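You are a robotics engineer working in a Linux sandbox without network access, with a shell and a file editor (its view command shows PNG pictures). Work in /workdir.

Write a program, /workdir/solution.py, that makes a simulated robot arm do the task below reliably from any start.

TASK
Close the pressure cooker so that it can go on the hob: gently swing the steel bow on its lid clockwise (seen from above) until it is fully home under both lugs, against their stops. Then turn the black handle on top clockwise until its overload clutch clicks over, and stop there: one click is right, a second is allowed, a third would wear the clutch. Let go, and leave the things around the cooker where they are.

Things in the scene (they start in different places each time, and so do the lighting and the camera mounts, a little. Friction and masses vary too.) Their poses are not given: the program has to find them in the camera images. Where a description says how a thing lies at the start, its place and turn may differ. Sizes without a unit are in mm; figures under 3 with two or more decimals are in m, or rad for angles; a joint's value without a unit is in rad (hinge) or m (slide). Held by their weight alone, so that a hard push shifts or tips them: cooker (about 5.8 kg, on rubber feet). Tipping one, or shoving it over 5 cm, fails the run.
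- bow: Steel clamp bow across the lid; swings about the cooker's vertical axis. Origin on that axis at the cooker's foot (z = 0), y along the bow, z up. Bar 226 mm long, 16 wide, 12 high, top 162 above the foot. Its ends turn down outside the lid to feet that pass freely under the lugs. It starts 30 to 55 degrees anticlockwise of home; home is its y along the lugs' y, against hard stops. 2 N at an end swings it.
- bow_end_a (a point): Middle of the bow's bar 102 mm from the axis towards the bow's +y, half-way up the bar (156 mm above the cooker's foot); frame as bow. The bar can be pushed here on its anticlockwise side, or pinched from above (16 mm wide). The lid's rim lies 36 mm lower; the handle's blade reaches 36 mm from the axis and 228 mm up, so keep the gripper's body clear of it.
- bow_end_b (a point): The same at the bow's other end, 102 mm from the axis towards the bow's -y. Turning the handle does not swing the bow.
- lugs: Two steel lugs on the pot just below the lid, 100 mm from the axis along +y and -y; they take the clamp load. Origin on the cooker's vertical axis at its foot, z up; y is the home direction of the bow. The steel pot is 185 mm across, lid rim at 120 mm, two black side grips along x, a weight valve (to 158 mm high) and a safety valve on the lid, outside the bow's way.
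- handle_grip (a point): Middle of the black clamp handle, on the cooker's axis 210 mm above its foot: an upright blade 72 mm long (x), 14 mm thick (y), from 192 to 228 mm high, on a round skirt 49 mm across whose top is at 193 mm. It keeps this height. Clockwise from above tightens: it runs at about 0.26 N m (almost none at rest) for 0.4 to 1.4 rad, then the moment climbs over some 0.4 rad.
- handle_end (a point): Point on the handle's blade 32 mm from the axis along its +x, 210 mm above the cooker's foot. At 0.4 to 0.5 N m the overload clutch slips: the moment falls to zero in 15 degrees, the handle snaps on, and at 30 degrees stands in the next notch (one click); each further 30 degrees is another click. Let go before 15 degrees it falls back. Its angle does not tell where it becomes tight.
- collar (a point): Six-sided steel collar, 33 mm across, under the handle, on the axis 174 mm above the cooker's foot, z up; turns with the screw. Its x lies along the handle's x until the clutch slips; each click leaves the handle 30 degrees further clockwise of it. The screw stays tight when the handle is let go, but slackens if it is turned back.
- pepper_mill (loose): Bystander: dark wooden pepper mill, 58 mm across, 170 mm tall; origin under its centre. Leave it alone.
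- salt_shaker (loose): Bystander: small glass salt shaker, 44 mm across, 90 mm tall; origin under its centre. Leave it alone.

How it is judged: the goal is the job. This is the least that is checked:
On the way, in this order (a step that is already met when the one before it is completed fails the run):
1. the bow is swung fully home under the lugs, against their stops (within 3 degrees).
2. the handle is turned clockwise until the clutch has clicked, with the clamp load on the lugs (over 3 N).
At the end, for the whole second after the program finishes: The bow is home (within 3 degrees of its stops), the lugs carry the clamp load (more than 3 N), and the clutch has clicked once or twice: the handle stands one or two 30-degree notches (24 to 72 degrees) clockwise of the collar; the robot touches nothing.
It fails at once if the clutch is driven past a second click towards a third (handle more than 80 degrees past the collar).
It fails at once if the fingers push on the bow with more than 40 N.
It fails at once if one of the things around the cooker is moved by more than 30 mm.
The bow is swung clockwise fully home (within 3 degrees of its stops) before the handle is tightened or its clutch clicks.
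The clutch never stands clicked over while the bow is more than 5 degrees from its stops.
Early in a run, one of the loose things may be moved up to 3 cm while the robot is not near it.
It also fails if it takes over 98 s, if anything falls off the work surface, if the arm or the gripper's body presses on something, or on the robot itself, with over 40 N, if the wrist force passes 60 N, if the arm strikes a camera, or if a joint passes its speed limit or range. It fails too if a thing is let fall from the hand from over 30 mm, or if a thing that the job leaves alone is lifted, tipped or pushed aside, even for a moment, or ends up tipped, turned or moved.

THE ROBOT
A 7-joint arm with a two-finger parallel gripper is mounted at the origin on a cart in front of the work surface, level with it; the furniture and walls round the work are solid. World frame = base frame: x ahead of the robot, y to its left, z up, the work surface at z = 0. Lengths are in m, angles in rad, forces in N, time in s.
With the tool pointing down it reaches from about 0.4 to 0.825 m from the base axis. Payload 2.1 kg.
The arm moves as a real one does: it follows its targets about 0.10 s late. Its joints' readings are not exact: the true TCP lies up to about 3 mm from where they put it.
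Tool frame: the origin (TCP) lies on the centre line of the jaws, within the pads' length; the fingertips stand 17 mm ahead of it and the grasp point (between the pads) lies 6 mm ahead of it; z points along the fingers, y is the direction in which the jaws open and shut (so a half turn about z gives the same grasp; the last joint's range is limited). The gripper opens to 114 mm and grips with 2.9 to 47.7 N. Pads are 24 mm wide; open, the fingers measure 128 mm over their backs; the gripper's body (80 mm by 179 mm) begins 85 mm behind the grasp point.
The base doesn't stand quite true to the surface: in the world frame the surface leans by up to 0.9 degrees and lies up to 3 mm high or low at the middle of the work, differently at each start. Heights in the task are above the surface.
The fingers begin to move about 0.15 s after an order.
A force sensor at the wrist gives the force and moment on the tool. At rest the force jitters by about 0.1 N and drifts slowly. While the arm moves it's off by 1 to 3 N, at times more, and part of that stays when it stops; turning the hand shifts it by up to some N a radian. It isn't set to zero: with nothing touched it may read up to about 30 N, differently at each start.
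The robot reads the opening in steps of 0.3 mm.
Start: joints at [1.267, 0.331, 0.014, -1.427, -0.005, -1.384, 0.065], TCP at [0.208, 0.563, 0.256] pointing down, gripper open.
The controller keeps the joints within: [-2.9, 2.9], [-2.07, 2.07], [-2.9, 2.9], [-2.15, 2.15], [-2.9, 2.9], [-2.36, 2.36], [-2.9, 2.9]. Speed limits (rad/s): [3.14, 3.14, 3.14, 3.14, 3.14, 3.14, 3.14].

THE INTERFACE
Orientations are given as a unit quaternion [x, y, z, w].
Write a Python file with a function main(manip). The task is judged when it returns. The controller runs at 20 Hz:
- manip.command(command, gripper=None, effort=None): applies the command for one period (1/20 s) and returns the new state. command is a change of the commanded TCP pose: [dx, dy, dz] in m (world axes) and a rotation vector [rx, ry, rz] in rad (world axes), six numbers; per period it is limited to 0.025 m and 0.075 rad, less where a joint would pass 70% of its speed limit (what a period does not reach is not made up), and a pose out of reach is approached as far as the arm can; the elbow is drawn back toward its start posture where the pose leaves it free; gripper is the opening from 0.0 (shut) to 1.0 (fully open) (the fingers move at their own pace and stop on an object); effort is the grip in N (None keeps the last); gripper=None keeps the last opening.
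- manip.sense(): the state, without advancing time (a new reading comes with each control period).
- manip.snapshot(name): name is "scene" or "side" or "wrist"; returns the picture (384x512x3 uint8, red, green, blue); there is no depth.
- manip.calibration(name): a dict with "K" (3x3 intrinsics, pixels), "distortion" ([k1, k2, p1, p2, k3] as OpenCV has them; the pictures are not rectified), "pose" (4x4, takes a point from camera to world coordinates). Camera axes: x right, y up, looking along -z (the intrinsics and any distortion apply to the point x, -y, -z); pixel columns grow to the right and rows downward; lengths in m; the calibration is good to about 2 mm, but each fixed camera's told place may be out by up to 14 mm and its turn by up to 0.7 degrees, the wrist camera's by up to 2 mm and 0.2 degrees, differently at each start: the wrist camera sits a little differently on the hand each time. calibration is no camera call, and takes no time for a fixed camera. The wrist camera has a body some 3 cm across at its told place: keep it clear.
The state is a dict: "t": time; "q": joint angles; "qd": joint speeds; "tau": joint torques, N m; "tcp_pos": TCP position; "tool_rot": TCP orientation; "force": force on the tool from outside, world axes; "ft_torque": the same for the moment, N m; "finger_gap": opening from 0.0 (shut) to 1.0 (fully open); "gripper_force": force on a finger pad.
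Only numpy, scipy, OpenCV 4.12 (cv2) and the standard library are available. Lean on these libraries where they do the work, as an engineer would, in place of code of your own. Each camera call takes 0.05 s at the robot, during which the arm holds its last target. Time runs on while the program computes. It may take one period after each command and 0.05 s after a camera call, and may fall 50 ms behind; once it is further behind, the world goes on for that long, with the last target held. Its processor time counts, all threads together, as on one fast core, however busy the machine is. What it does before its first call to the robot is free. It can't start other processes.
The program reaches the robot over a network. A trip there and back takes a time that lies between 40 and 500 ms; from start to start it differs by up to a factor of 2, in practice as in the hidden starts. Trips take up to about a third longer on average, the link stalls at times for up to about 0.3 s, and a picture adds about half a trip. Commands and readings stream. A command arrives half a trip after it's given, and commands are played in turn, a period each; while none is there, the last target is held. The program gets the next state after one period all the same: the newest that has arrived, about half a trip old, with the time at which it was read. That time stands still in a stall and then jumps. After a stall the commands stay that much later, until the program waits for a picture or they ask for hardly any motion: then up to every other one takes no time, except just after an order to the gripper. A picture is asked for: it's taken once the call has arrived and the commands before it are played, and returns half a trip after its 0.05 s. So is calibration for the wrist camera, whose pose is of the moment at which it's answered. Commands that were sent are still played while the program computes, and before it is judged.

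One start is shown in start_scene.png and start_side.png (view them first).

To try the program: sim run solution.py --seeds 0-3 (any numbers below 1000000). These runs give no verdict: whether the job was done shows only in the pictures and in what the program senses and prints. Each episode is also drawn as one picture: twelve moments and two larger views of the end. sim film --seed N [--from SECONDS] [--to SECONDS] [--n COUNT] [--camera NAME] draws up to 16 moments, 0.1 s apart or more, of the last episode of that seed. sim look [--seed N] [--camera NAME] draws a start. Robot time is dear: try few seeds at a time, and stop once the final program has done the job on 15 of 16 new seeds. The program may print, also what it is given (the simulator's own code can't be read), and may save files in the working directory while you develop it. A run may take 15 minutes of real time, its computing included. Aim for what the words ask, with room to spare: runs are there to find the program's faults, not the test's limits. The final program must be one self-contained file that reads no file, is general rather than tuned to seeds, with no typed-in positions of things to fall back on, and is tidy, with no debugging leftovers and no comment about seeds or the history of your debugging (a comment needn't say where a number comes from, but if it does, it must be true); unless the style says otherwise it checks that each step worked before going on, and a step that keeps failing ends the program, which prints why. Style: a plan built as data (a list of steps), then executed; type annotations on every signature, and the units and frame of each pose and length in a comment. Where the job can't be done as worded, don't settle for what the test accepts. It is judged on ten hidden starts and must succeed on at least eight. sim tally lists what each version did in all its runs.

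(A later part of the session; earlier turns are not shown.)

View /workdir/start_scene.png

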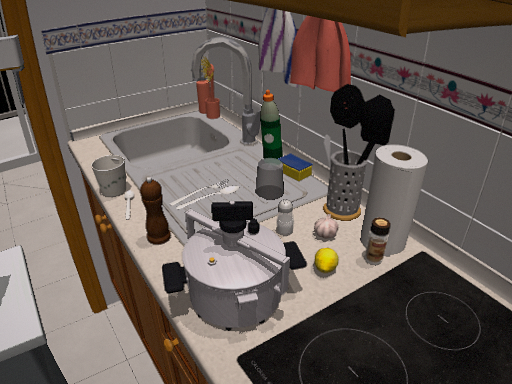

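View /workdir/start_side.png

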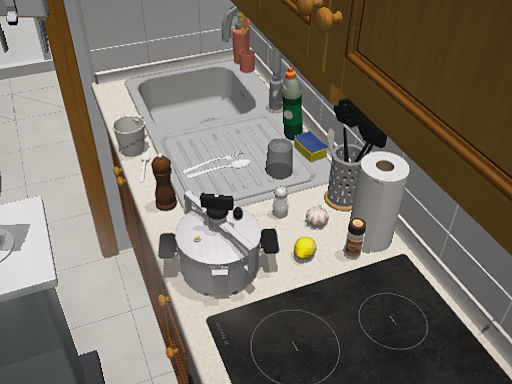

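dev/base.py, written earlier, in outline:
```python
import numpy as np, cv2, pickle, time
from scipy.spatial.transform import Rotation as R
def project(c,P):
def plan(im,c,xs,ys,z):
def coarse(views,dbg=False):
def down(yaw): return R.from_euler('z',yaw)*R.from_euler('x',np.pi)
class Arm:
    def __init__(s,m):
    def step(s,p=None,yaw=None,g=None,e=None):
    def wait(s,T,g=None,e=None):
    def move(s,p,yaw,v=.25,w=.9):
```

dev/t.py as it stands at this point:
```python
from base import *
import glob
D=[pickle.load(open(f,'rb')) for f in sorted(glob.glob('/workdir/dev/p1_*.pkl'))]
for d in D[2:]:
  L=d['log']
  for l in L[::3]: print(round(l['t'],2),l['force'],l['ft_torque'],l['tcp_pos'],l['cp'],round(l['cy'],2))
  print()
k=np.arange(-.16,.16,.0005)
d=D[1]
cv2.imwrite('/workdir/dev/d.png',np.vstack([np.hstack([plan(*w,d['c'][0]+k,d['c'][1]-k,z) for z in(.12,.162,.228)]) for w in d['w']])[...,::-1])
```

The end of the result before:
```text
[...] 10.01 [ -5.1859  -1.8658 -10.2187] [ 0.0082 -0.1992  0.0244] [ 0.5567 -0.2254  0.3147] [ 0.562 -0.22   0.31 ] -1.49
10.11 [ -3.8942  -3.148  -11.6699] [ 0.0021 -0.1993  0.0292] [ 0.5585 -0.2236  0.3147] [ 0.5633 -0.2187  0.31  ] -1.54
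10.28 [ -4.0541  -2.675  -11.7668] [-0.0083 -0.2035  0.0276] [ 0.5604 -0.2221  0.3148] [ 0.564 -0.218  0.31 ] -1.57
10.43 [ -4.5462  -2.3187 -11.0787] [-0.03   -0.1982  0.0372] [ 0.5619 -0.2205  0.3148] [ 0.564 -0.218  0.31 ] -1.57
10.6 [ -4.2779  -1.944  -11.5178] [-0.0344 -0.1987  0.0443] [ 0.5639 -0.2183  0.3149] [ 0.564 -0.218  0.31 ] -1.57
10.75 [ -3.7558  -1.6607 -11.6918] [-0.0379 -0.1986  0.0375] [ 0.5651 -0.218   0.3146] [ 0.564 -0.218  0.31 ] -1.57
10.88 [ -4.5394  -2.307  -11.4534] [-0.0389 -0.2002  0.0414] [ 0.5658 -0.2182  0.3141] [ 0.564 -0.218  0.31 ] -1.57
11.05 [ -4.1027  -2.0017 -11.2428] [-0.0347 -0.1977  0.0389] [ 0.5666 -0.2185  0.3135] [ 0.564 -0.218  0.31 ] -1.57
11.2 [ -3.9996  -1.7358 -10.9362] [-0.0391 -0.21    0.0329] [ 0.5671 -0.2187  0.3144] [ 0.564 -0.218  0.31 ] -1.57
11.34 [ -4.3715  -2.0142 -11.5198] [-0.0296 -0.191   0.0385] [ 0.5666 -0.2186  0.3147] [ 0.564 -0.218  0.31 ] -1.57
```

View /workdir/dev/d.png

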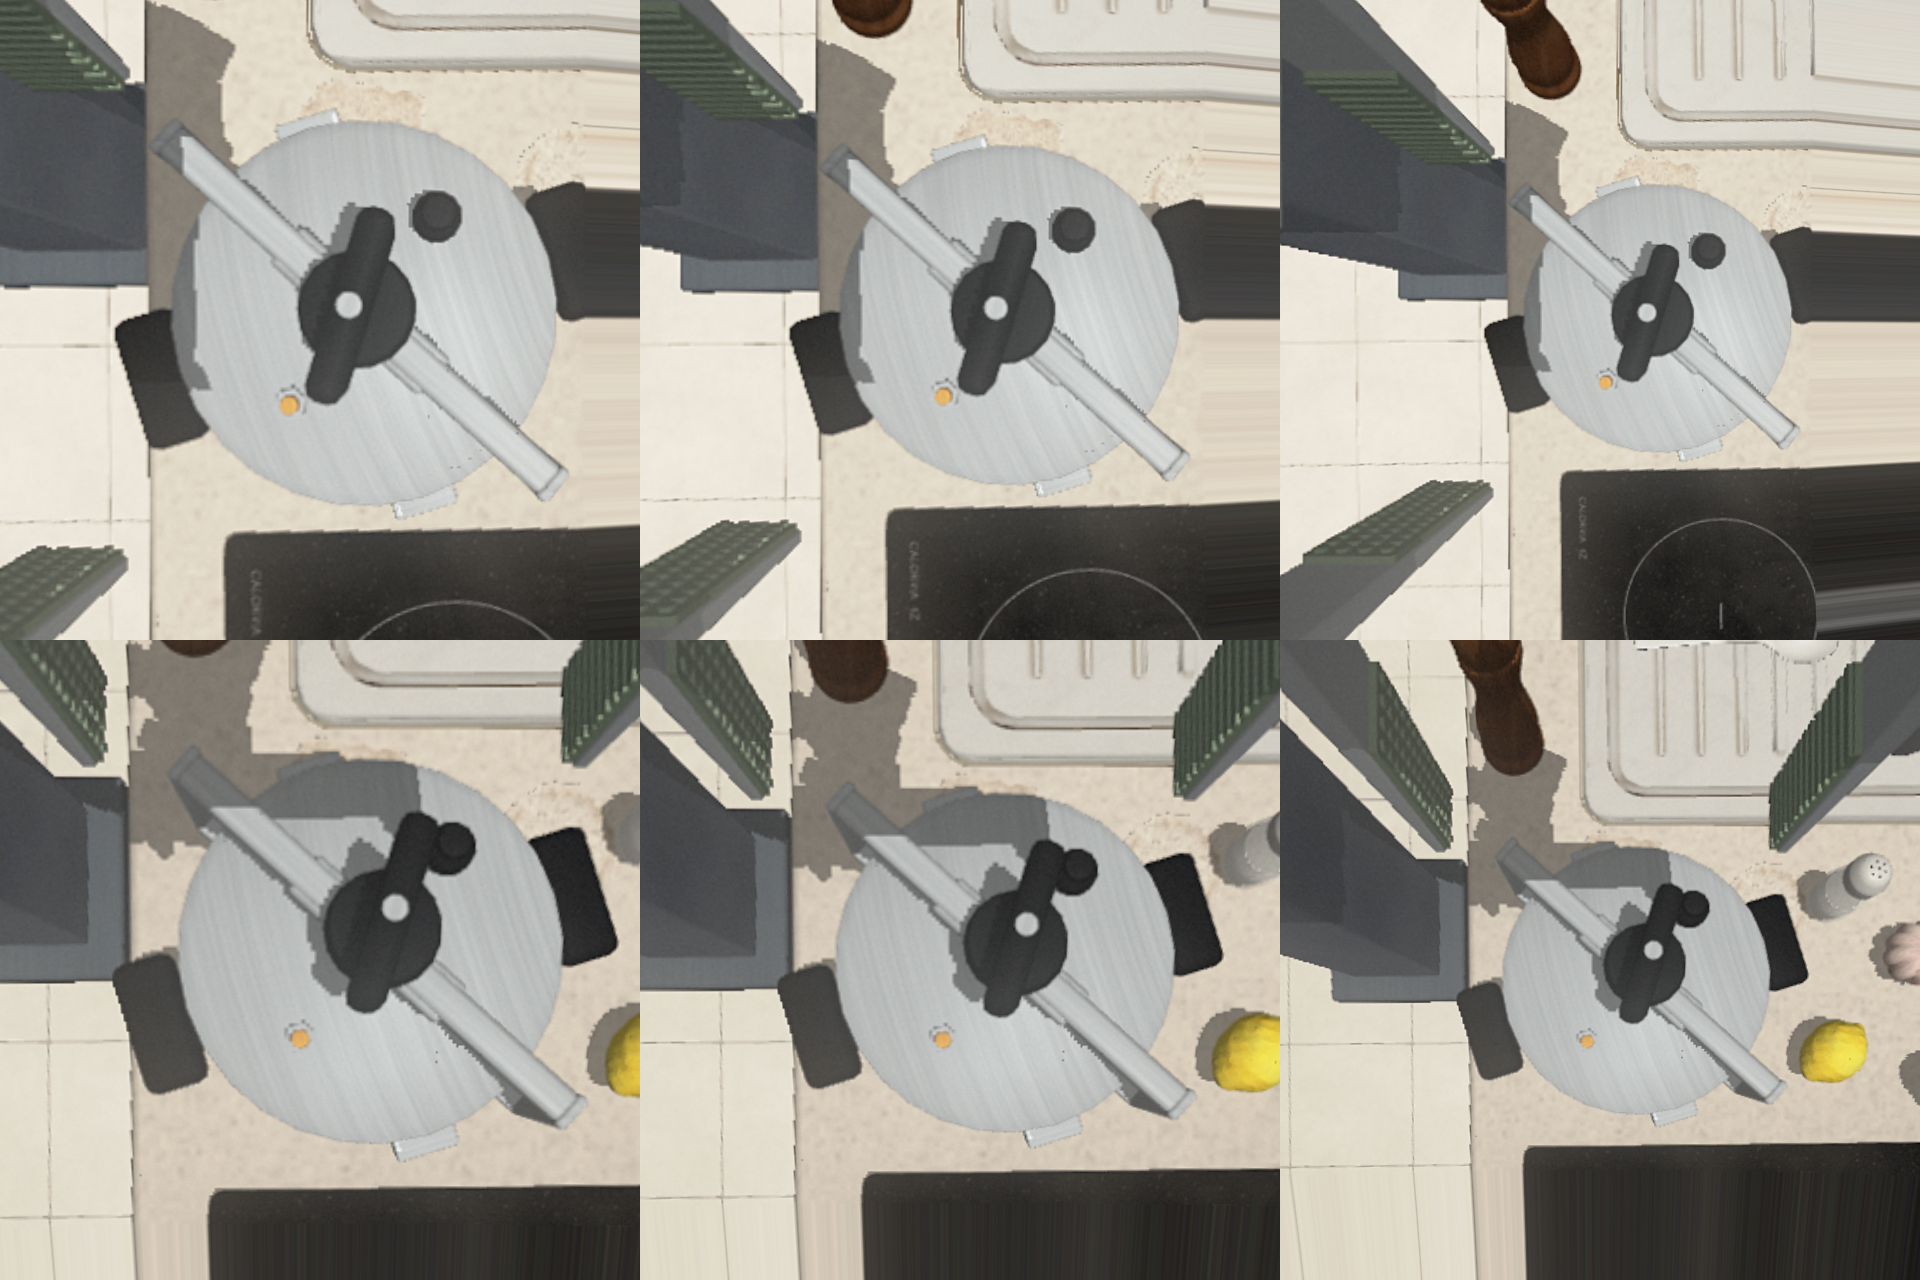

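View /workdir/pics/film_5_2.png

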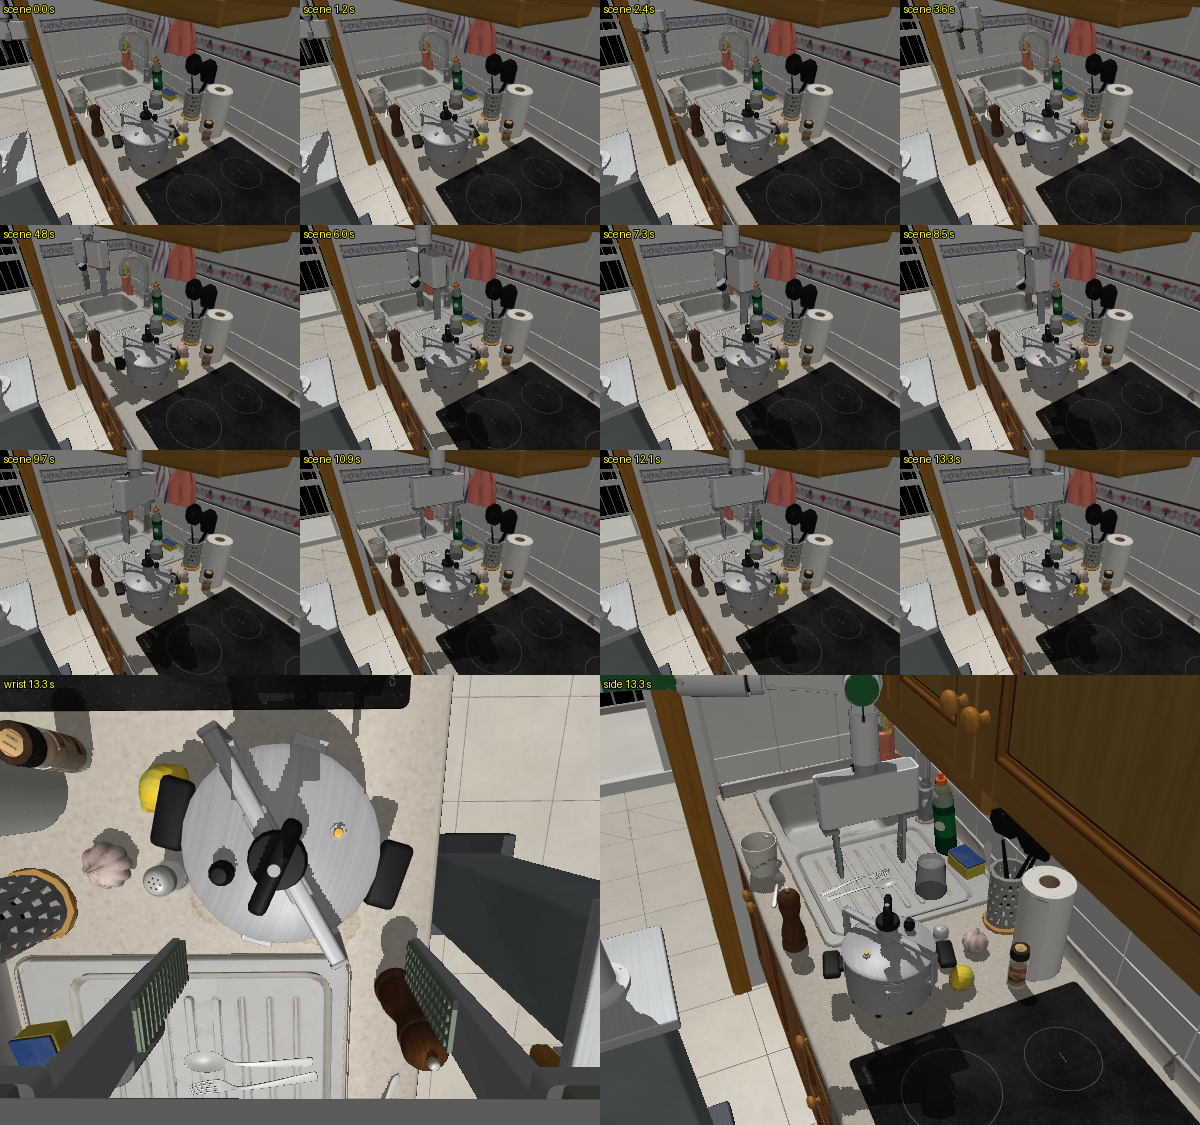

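```bash
cd /workdir; sim film --seed 2 --from 7.5 --to 12.5 --n 4 --camera side; cat > dev/t.py <<'E'
from base import *
import glob
from scipy.optimize import minimize
from scipy.ndimage import map_coordinates
D=[pickle.load(open(f,'rb')) for f in sorted(glob.glob('/workdir/dev/p1_*.pkl'))]
for d in D:
  l=[l for l in d['log'] if l['cy']==0][-1]
  for l,w in zip([l,d['log'][-1]],d['w']):
    T=np.eye(4);T[:3,:3]=R.from_quat(l['tool_rot']).as_matrix();T[:3,3]=l['tcp_pos']
    X=np.linalg.inv(T)@w[1]['pose'];print(X[:3,3],R.from_matrix(X[:3,:3]).as_rotvec(), (R.from_quat(l['tool_rot'])*down(l['cy']).inv()).as_rotvec())
d=D[3]; im=np.hstack([d['w'][0][0][:260,110:400],D[2]['w'][1][0][:260,90:380]])
cv2.imwrite('/workdir/dev/d.png',cv2.resize(im,None,fx=3.4,fy=3.4,interpolation=cv2.INTER_CUBIC)[...,::-1])
E
python dev/t.py
```

View /workdir/dev/d.png

```text
picture: /workdir/pics/part_0_2.png
[ 0.0807  0.0029 -0.1619] [2.0733 2.0729 0.2895] [-0.0057 -0.0015 -0.0012]
[ 0.0807  0.0036 -0.1615] [2.0727 2.072  0.288 ] [-0.0018  0.0042 -0.0016]
[ 0.0806  0.0028 -0.1618] [2.0732 2.0729 0.2898] [-0.0058 -0.0016 -0.0016]
[ 0.0806  0.0039 -0.1619] [2.0734 2.072  0.2888] [-0.0018  0.005  -0.0023]
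[ 0.0808  0.0029 -0.1619] [2.0735 2.073  0.289 ] [-0.0012 -0.001  -0.0014]
[ 0.0808  0.0034 -0.1617] [2.073  2.0721 0.2882] [-0.0013  0.0003 -0.0016]
[ 0.0806  0.003  -0.1619] [2.0732 2.0733 0.2892] [-0.0011 -0.0052 -0.0012]
[ 0.0807  0.0035 -0.1618] [2.0731 2.0723 0.2886] [-0.0054  0.0004 -0.0017]
```

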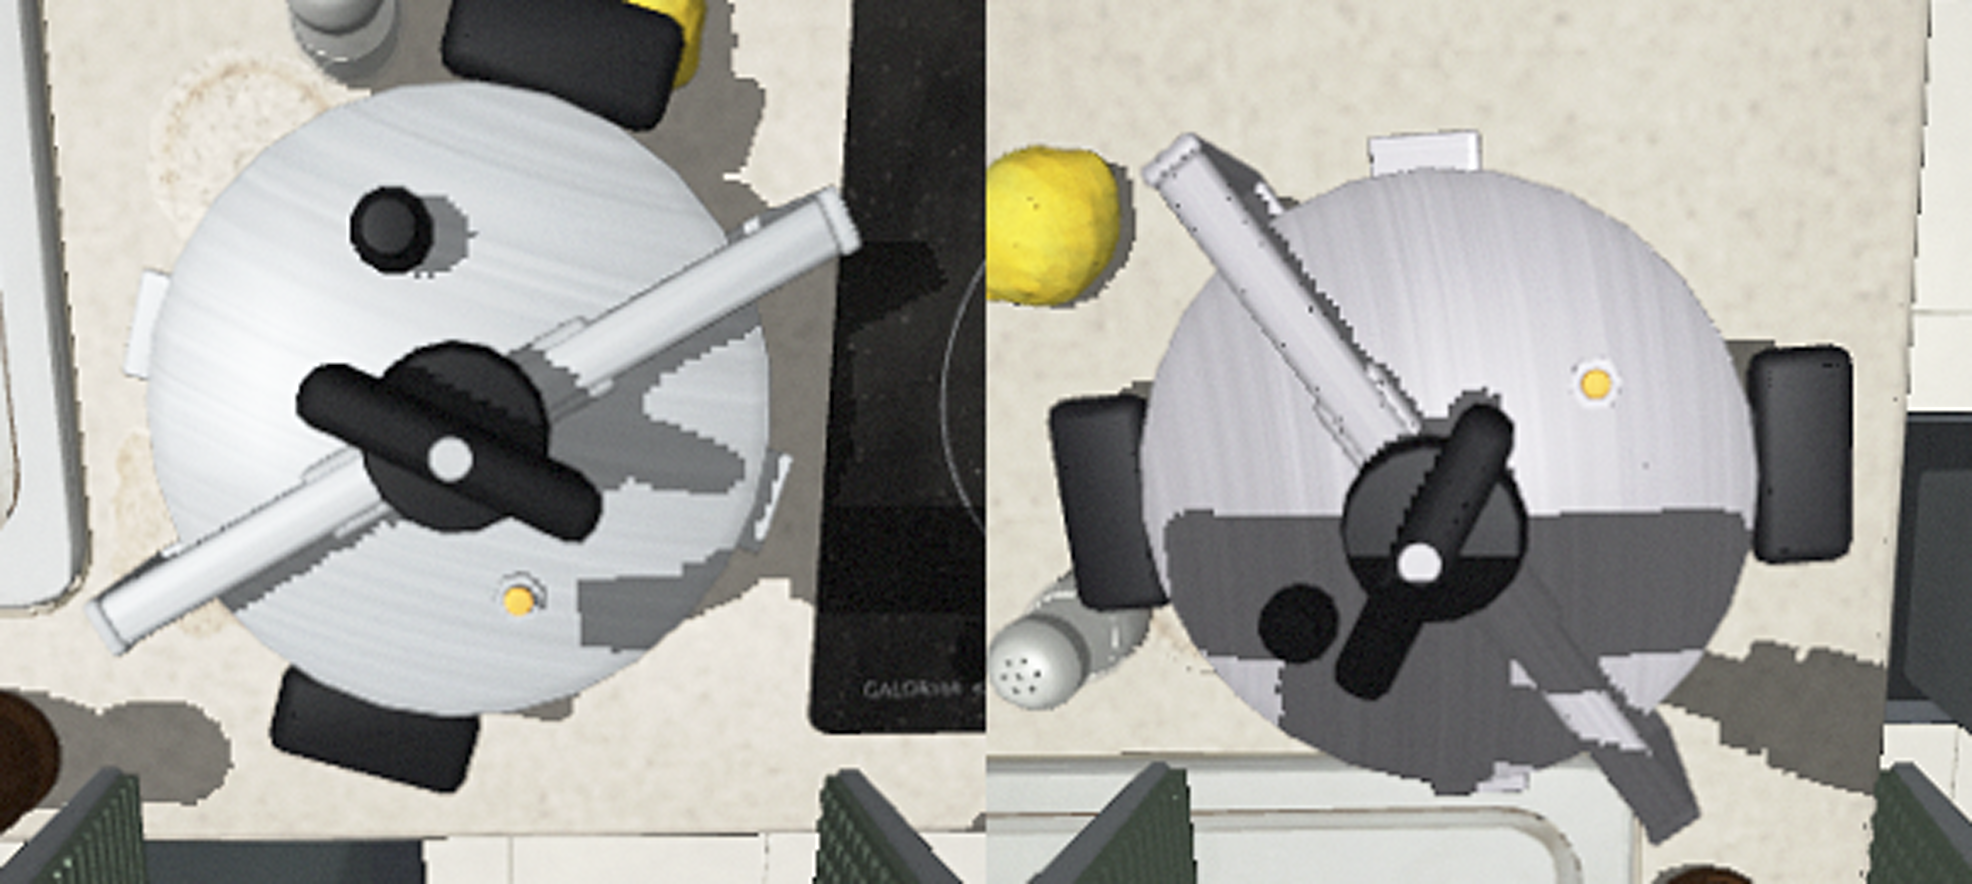

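View /workdir/pics/part_0_2.png

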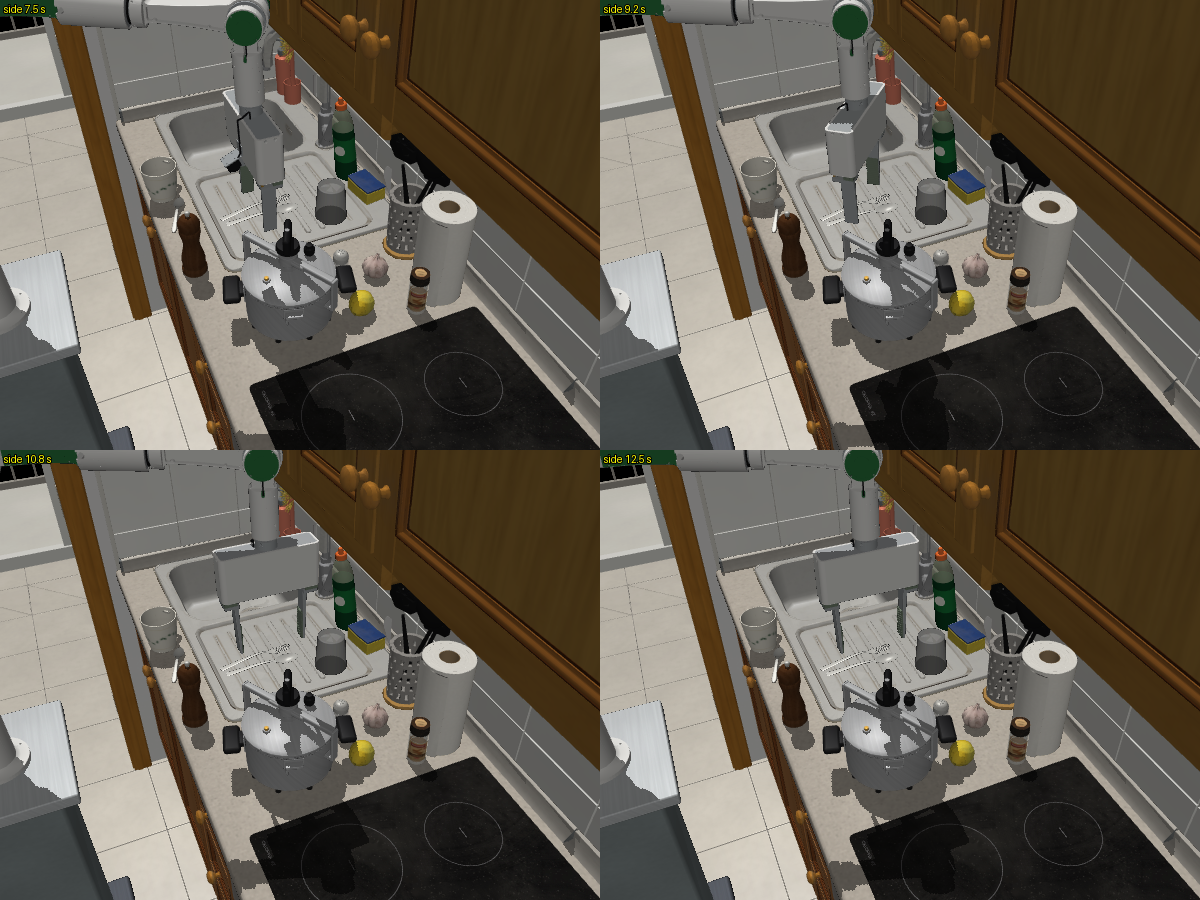

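```bash
cd /workdir; cat > dev/vis.py <<'E'
from base import *
def grid(c,h,st):
    k=np.arange(-round(h/st),round(h/st)+1)*st; return c[0]+k,c[1]+k
def field(v,xs,ys,z,soft=.03):
    im=np.log(plan(v[0].astype(np.float32),v[1],xs,ys,z)+20)
    im=cv2.GaussianBlur(im,(0,0),.7)
    g=(cv2.Sobel(im,-1,1,0)+1j*cv2.Sobel(im,-1,0,1))/8
    return (g*g).mean(2)/((abs(g)**2).mean(2)+soft**2)
def ring(F,r,st):
    k=np.arange(-int(r/st)-3,int(r/st)+4)*st; Z=k[None]+1j*k[:,None]
    w=np.exp(-.5*((abs(Z)-r)/st*1.4)**2); K=w/w.sum()*np.exp(2j*np.angle(Z))
    return cv2.filter2D(F.real,-1,K.real)+cv2.filter2D(F.imag,-1,K.imag)
if __name__=='__main__':
  import glob
  D=[pickle.load(open(f,'rb')) for f in sorted(glob.glob('/workdir/dev/p1_*.pkl'))]
  st=.001
  for d in D:
    for v in d['w']:
      xs,ys=grid(d['c'],.17,st);s=''
      for z,rs in((.12,np.arange(.092,.1,.0005)),(.19,np.arange(.022,.027,.0005)),(.229,np.arange(.004,.007,.0005))):
        F=field(v,xs,ys,z);b=[]
        for r in rs:
            S=ring(F,r,st)[130:210,130:210];i,j=np.unravel_index(S.argmax(),S.shape);b.append((S.max(),r,xs[j+130],ys[i+130]))
        s+=str(np.array(max(b)))
      print(s)
    for v in d['fx']:
        xs,ys=grid(d['c'],.17,.002);F=field(v,xs,ys,.12,.05);b=[]
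        for r in np.arange(.09,.1,.001):
            S=ring(F,r,.002);i,j=np.unravel_index(S.argmax(),S.shape);b.append((S.max(),r,xs[j],ys[i]))
        print('   ',np.array(max(b)))
E
python dev/vis.py
```

```text
[ 0.5523  0.0965  0.508  -0.232 ][ 0.6266  0.0235  0.509  -0.233 ][ 0.962   0.0045  0.508  -0.234 ]
[ 0.5104  0.0965  0.51   -0.23  ][ 0.7133  0.0235  0.509  -0.231 ][ 0.9572  0.0045  0.509  -0.23  ]
    [ 0.4121  0.099   0.511  -0.206 ]
    [ 0.401  0.096  0.497 -0.216]
[ 0.5146  0.0965  0.535  -0.255 ][ 0.6717  0.0235  0.536  -0.255 ][ 0.9656  0.0045  0.536  -0.254 ]
[ 0.5119  0.0965  0.538  -0.253 ][ 0.7232  0.0235  0.538  -0.254 ][ 0.9743  0.0045  0.539  -0.253 ]
    [ 0.3809  0.095   0.515  -0.25  ]
    [ 0.4047  0.095   0.513  -0.26  ]
[ 0.5658  0.095   0.564  -0.22  ][ 0.6209  0.022   0.562  -0.22  ][ 0.97   0.004  0.562 -0.221]
[ 0.6172  0.095   0.564  -0.22  ][ 0.6449  0.0235  0.562  -0.221 ][ 0.9481  0.0045  0.562  -0.22  ]
    [ 0.4041  0.093   0.533  -0.222 ]
    [ 0.4072  0.094   0.545  -0.228 ]
[ 0.5346  0.095   0.58   -0.251 ][ 0.5896  0.0235  0.58   -0.253 ][ 0.9627  0.0045  0.579  -0.253 ]
[ 0.5961  0.095   0.581  -0.248 ][ 0.6193  0.0235  0.58   -0.25  ][ 0.9539  0.004   0.58   -0.25  ]
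    [ 0.3799  0.095   0.556  -0.258 ]
    [ 0.389  0.097  0.576 -0.248]
```

```bash
cd /workdir; cat > dev/t.py <<'E'
from vis import *
import glob
D=[pickle.load(open(f,'rb')) for f in sorted(glob.glob('/workdir/dev/p1_*.pkl'))]
C=[(.508,-.233),(.509,-.23),(.536,-.255),(.538,-.253),(.563,-.22),(.563,-.22),(.58,-.252),(.58,-.249)]
V=[v for d in D for v in d['w']]
def samp(v,c,Z,z):
    P=np.dstack([Z.real+c[0],Z.imag+c[1],np.full(Z.shape,z)]);return cv2.remap(v[0],project(v[1],P).astype(np.float32),None,cv2.INTER_LINEAR,borderMode=cv2.BORDER_REPLICATE)
k=np.arange(-300,301)*.0005;G=k[None]-1j*k[:,None];out=[]
for v,c in zip(V,C):
    A=np.radians(np.arange(-90,90,.5))
    gp=(np.arange(.102,.12,.002)[:,None]+1j*np.arange(-.034,.035,.002)).ravel();gp=np.r_[gp,-gp]
    s=np.log(samp(v,c,np.exp(1j*A)[:,None]*gp,.1).max(2)+30.).mean(1);a=A[s.argmin()];print(np.degrees(a))
    im=samp(v,c,G*np.exp(1j*a),.1)
    im[::20,::20]=(255,0,0);im[300,:]=im[:,300]=(0,255,0);out.append(im)
cv2.imwrite('/workdir/dev/d.png',np.vstack([np.hstack(out[1:4]),np.hstack(out[5:8])])[...,::-1])
E
python dev/t.py
```

View /workdir/dev/d.png

```text
-10.5
-10.0
17.0
16.5
3.5
4.0
-16.0
-15.5
```

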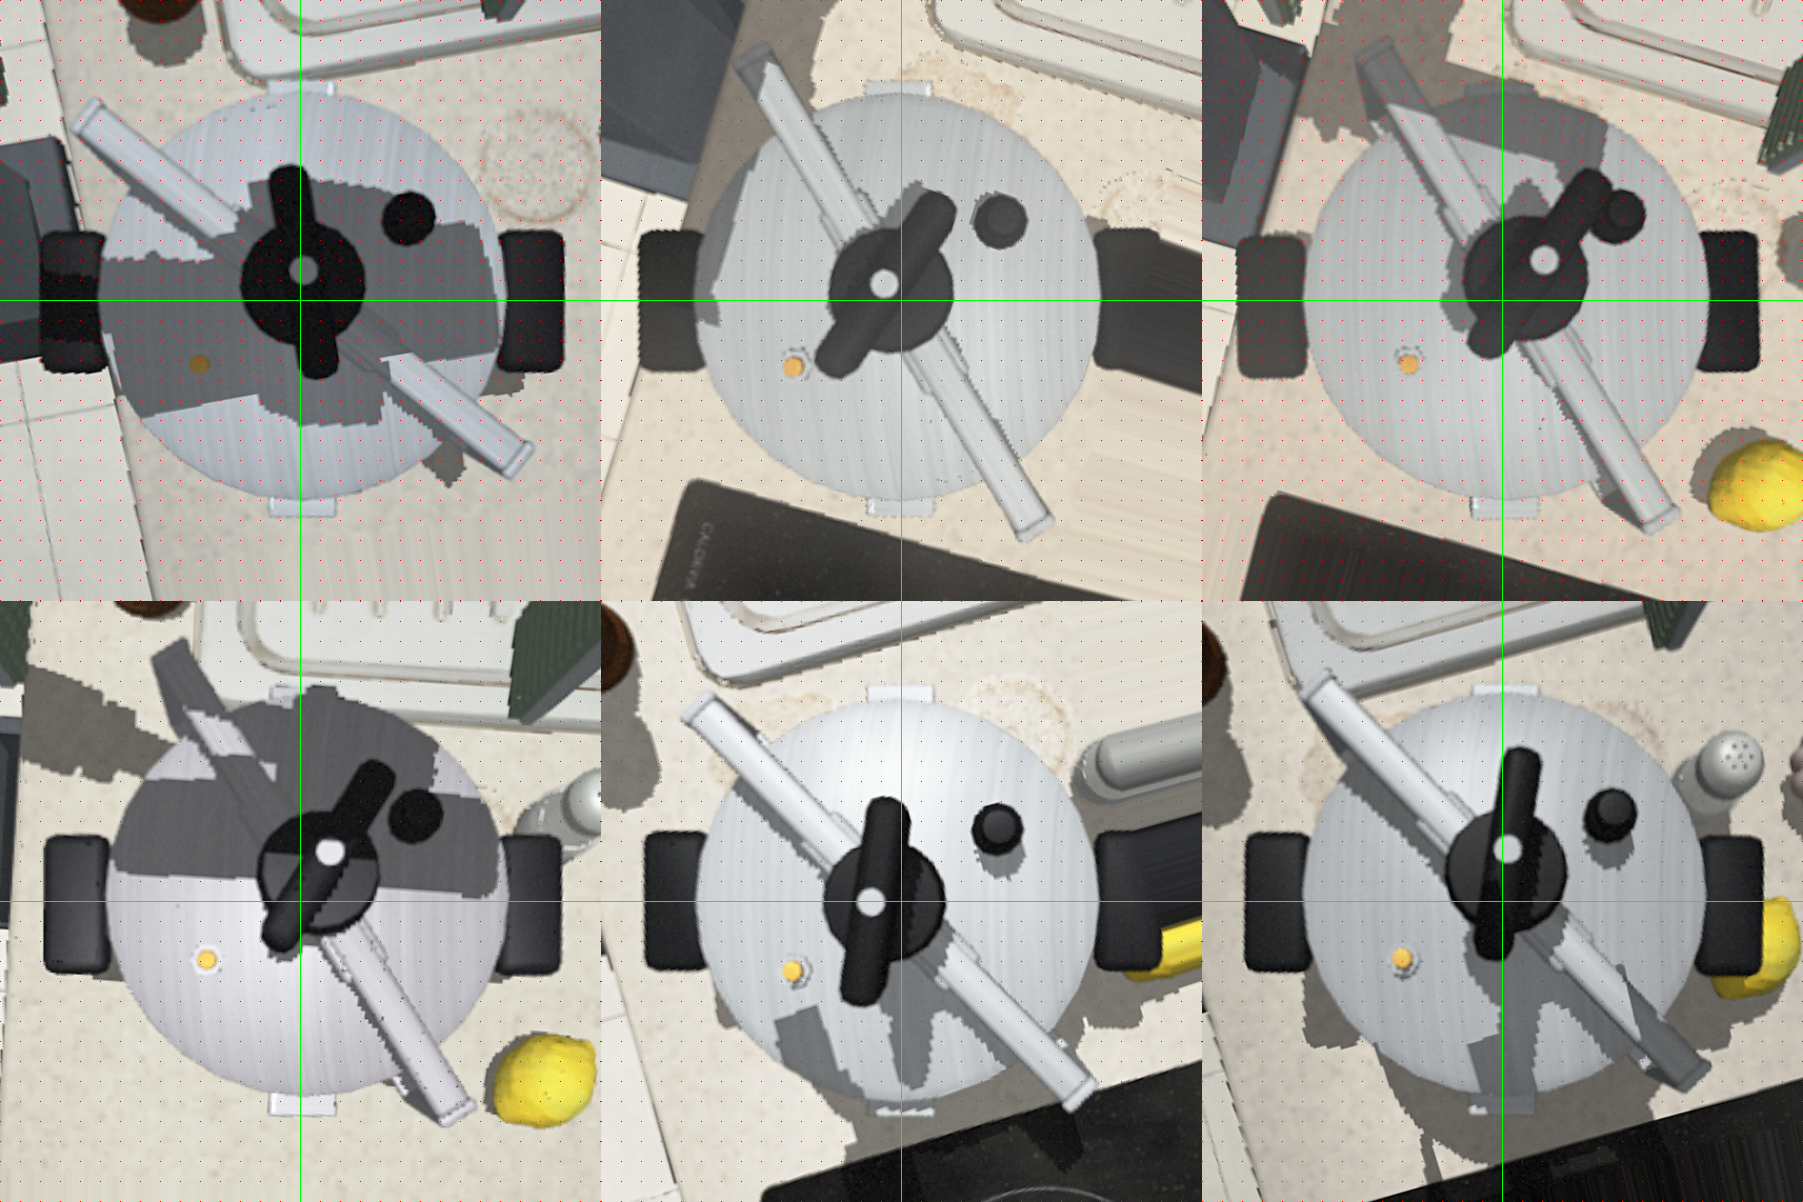

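```bash
cd /workdir; cat > dev/t.py <<'E'
from vis import *
import glob
from scipy.optimize import least_squares
D=[pickle.load(open(f,'rb')) for f in sorted(glob.glob('/workdir/dev/p1_*.pkl'))]
L=[l for d in D for l in d['log'][::4]]
Q=np.array([l['q'] for l in L]);P=np.array([l['tcp_pos'] for l in L])
M=[]
for q in Q:
    r1=R.from_euler('ZY',q[:2]);r2=r1*R.from_euler('ZY',[q[2],-q[3]]);r3=r2*R.from_euler('ZY',[q[4],-q[5]])
    M.append(np.c_[[0,0,1],r1.apply([0,0,1]),r2.apply([0,0,1]),r3.apply([0,0,1]),r1.apply([1,0,0]),r2.apply([1,0,0])])
M=np.vstack(M);x,res,_,sv=np.linalg.lstsq(M,P.ravel(),rcond=None);print(x,np.abs(M@x-P.ravel()).max(),sv)
ims=[]
for d in D:
  row=[]
  for im,c in d['fx']:
    im=im.copy()
    for (x,z,col) in((.66,.52,(255,0,0)),(.68,.52,(0,255,0)),(.70,.52,(0,0,255)),(.70,.50,(0,255,255))):
      for u in project(c,np.array([[x,y,z] for y in np.arange(-.7,.3,.02)])): cv2.circle(im,(int(round(u[0])),int(round(u[1]))),1,col,-1)
    row.append(im[:260,150:])
  ims.append(np.vstack(row))
cv2.imwrite('/workdir/dev/d.png',cv2.resize(np.hstack(ims),None,fx=1.4,fy=1.4)[...,::-1])
E
python dev/t.py
```

View /workdir/dev/d.png

```text
[ 0.9793  0.5128  0.553   1.0885 -0.1261  0.0525] 0.04704976800085531 [28.4009 19.9431  2.5725  0.9039  0.4756  0.042 ]
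```

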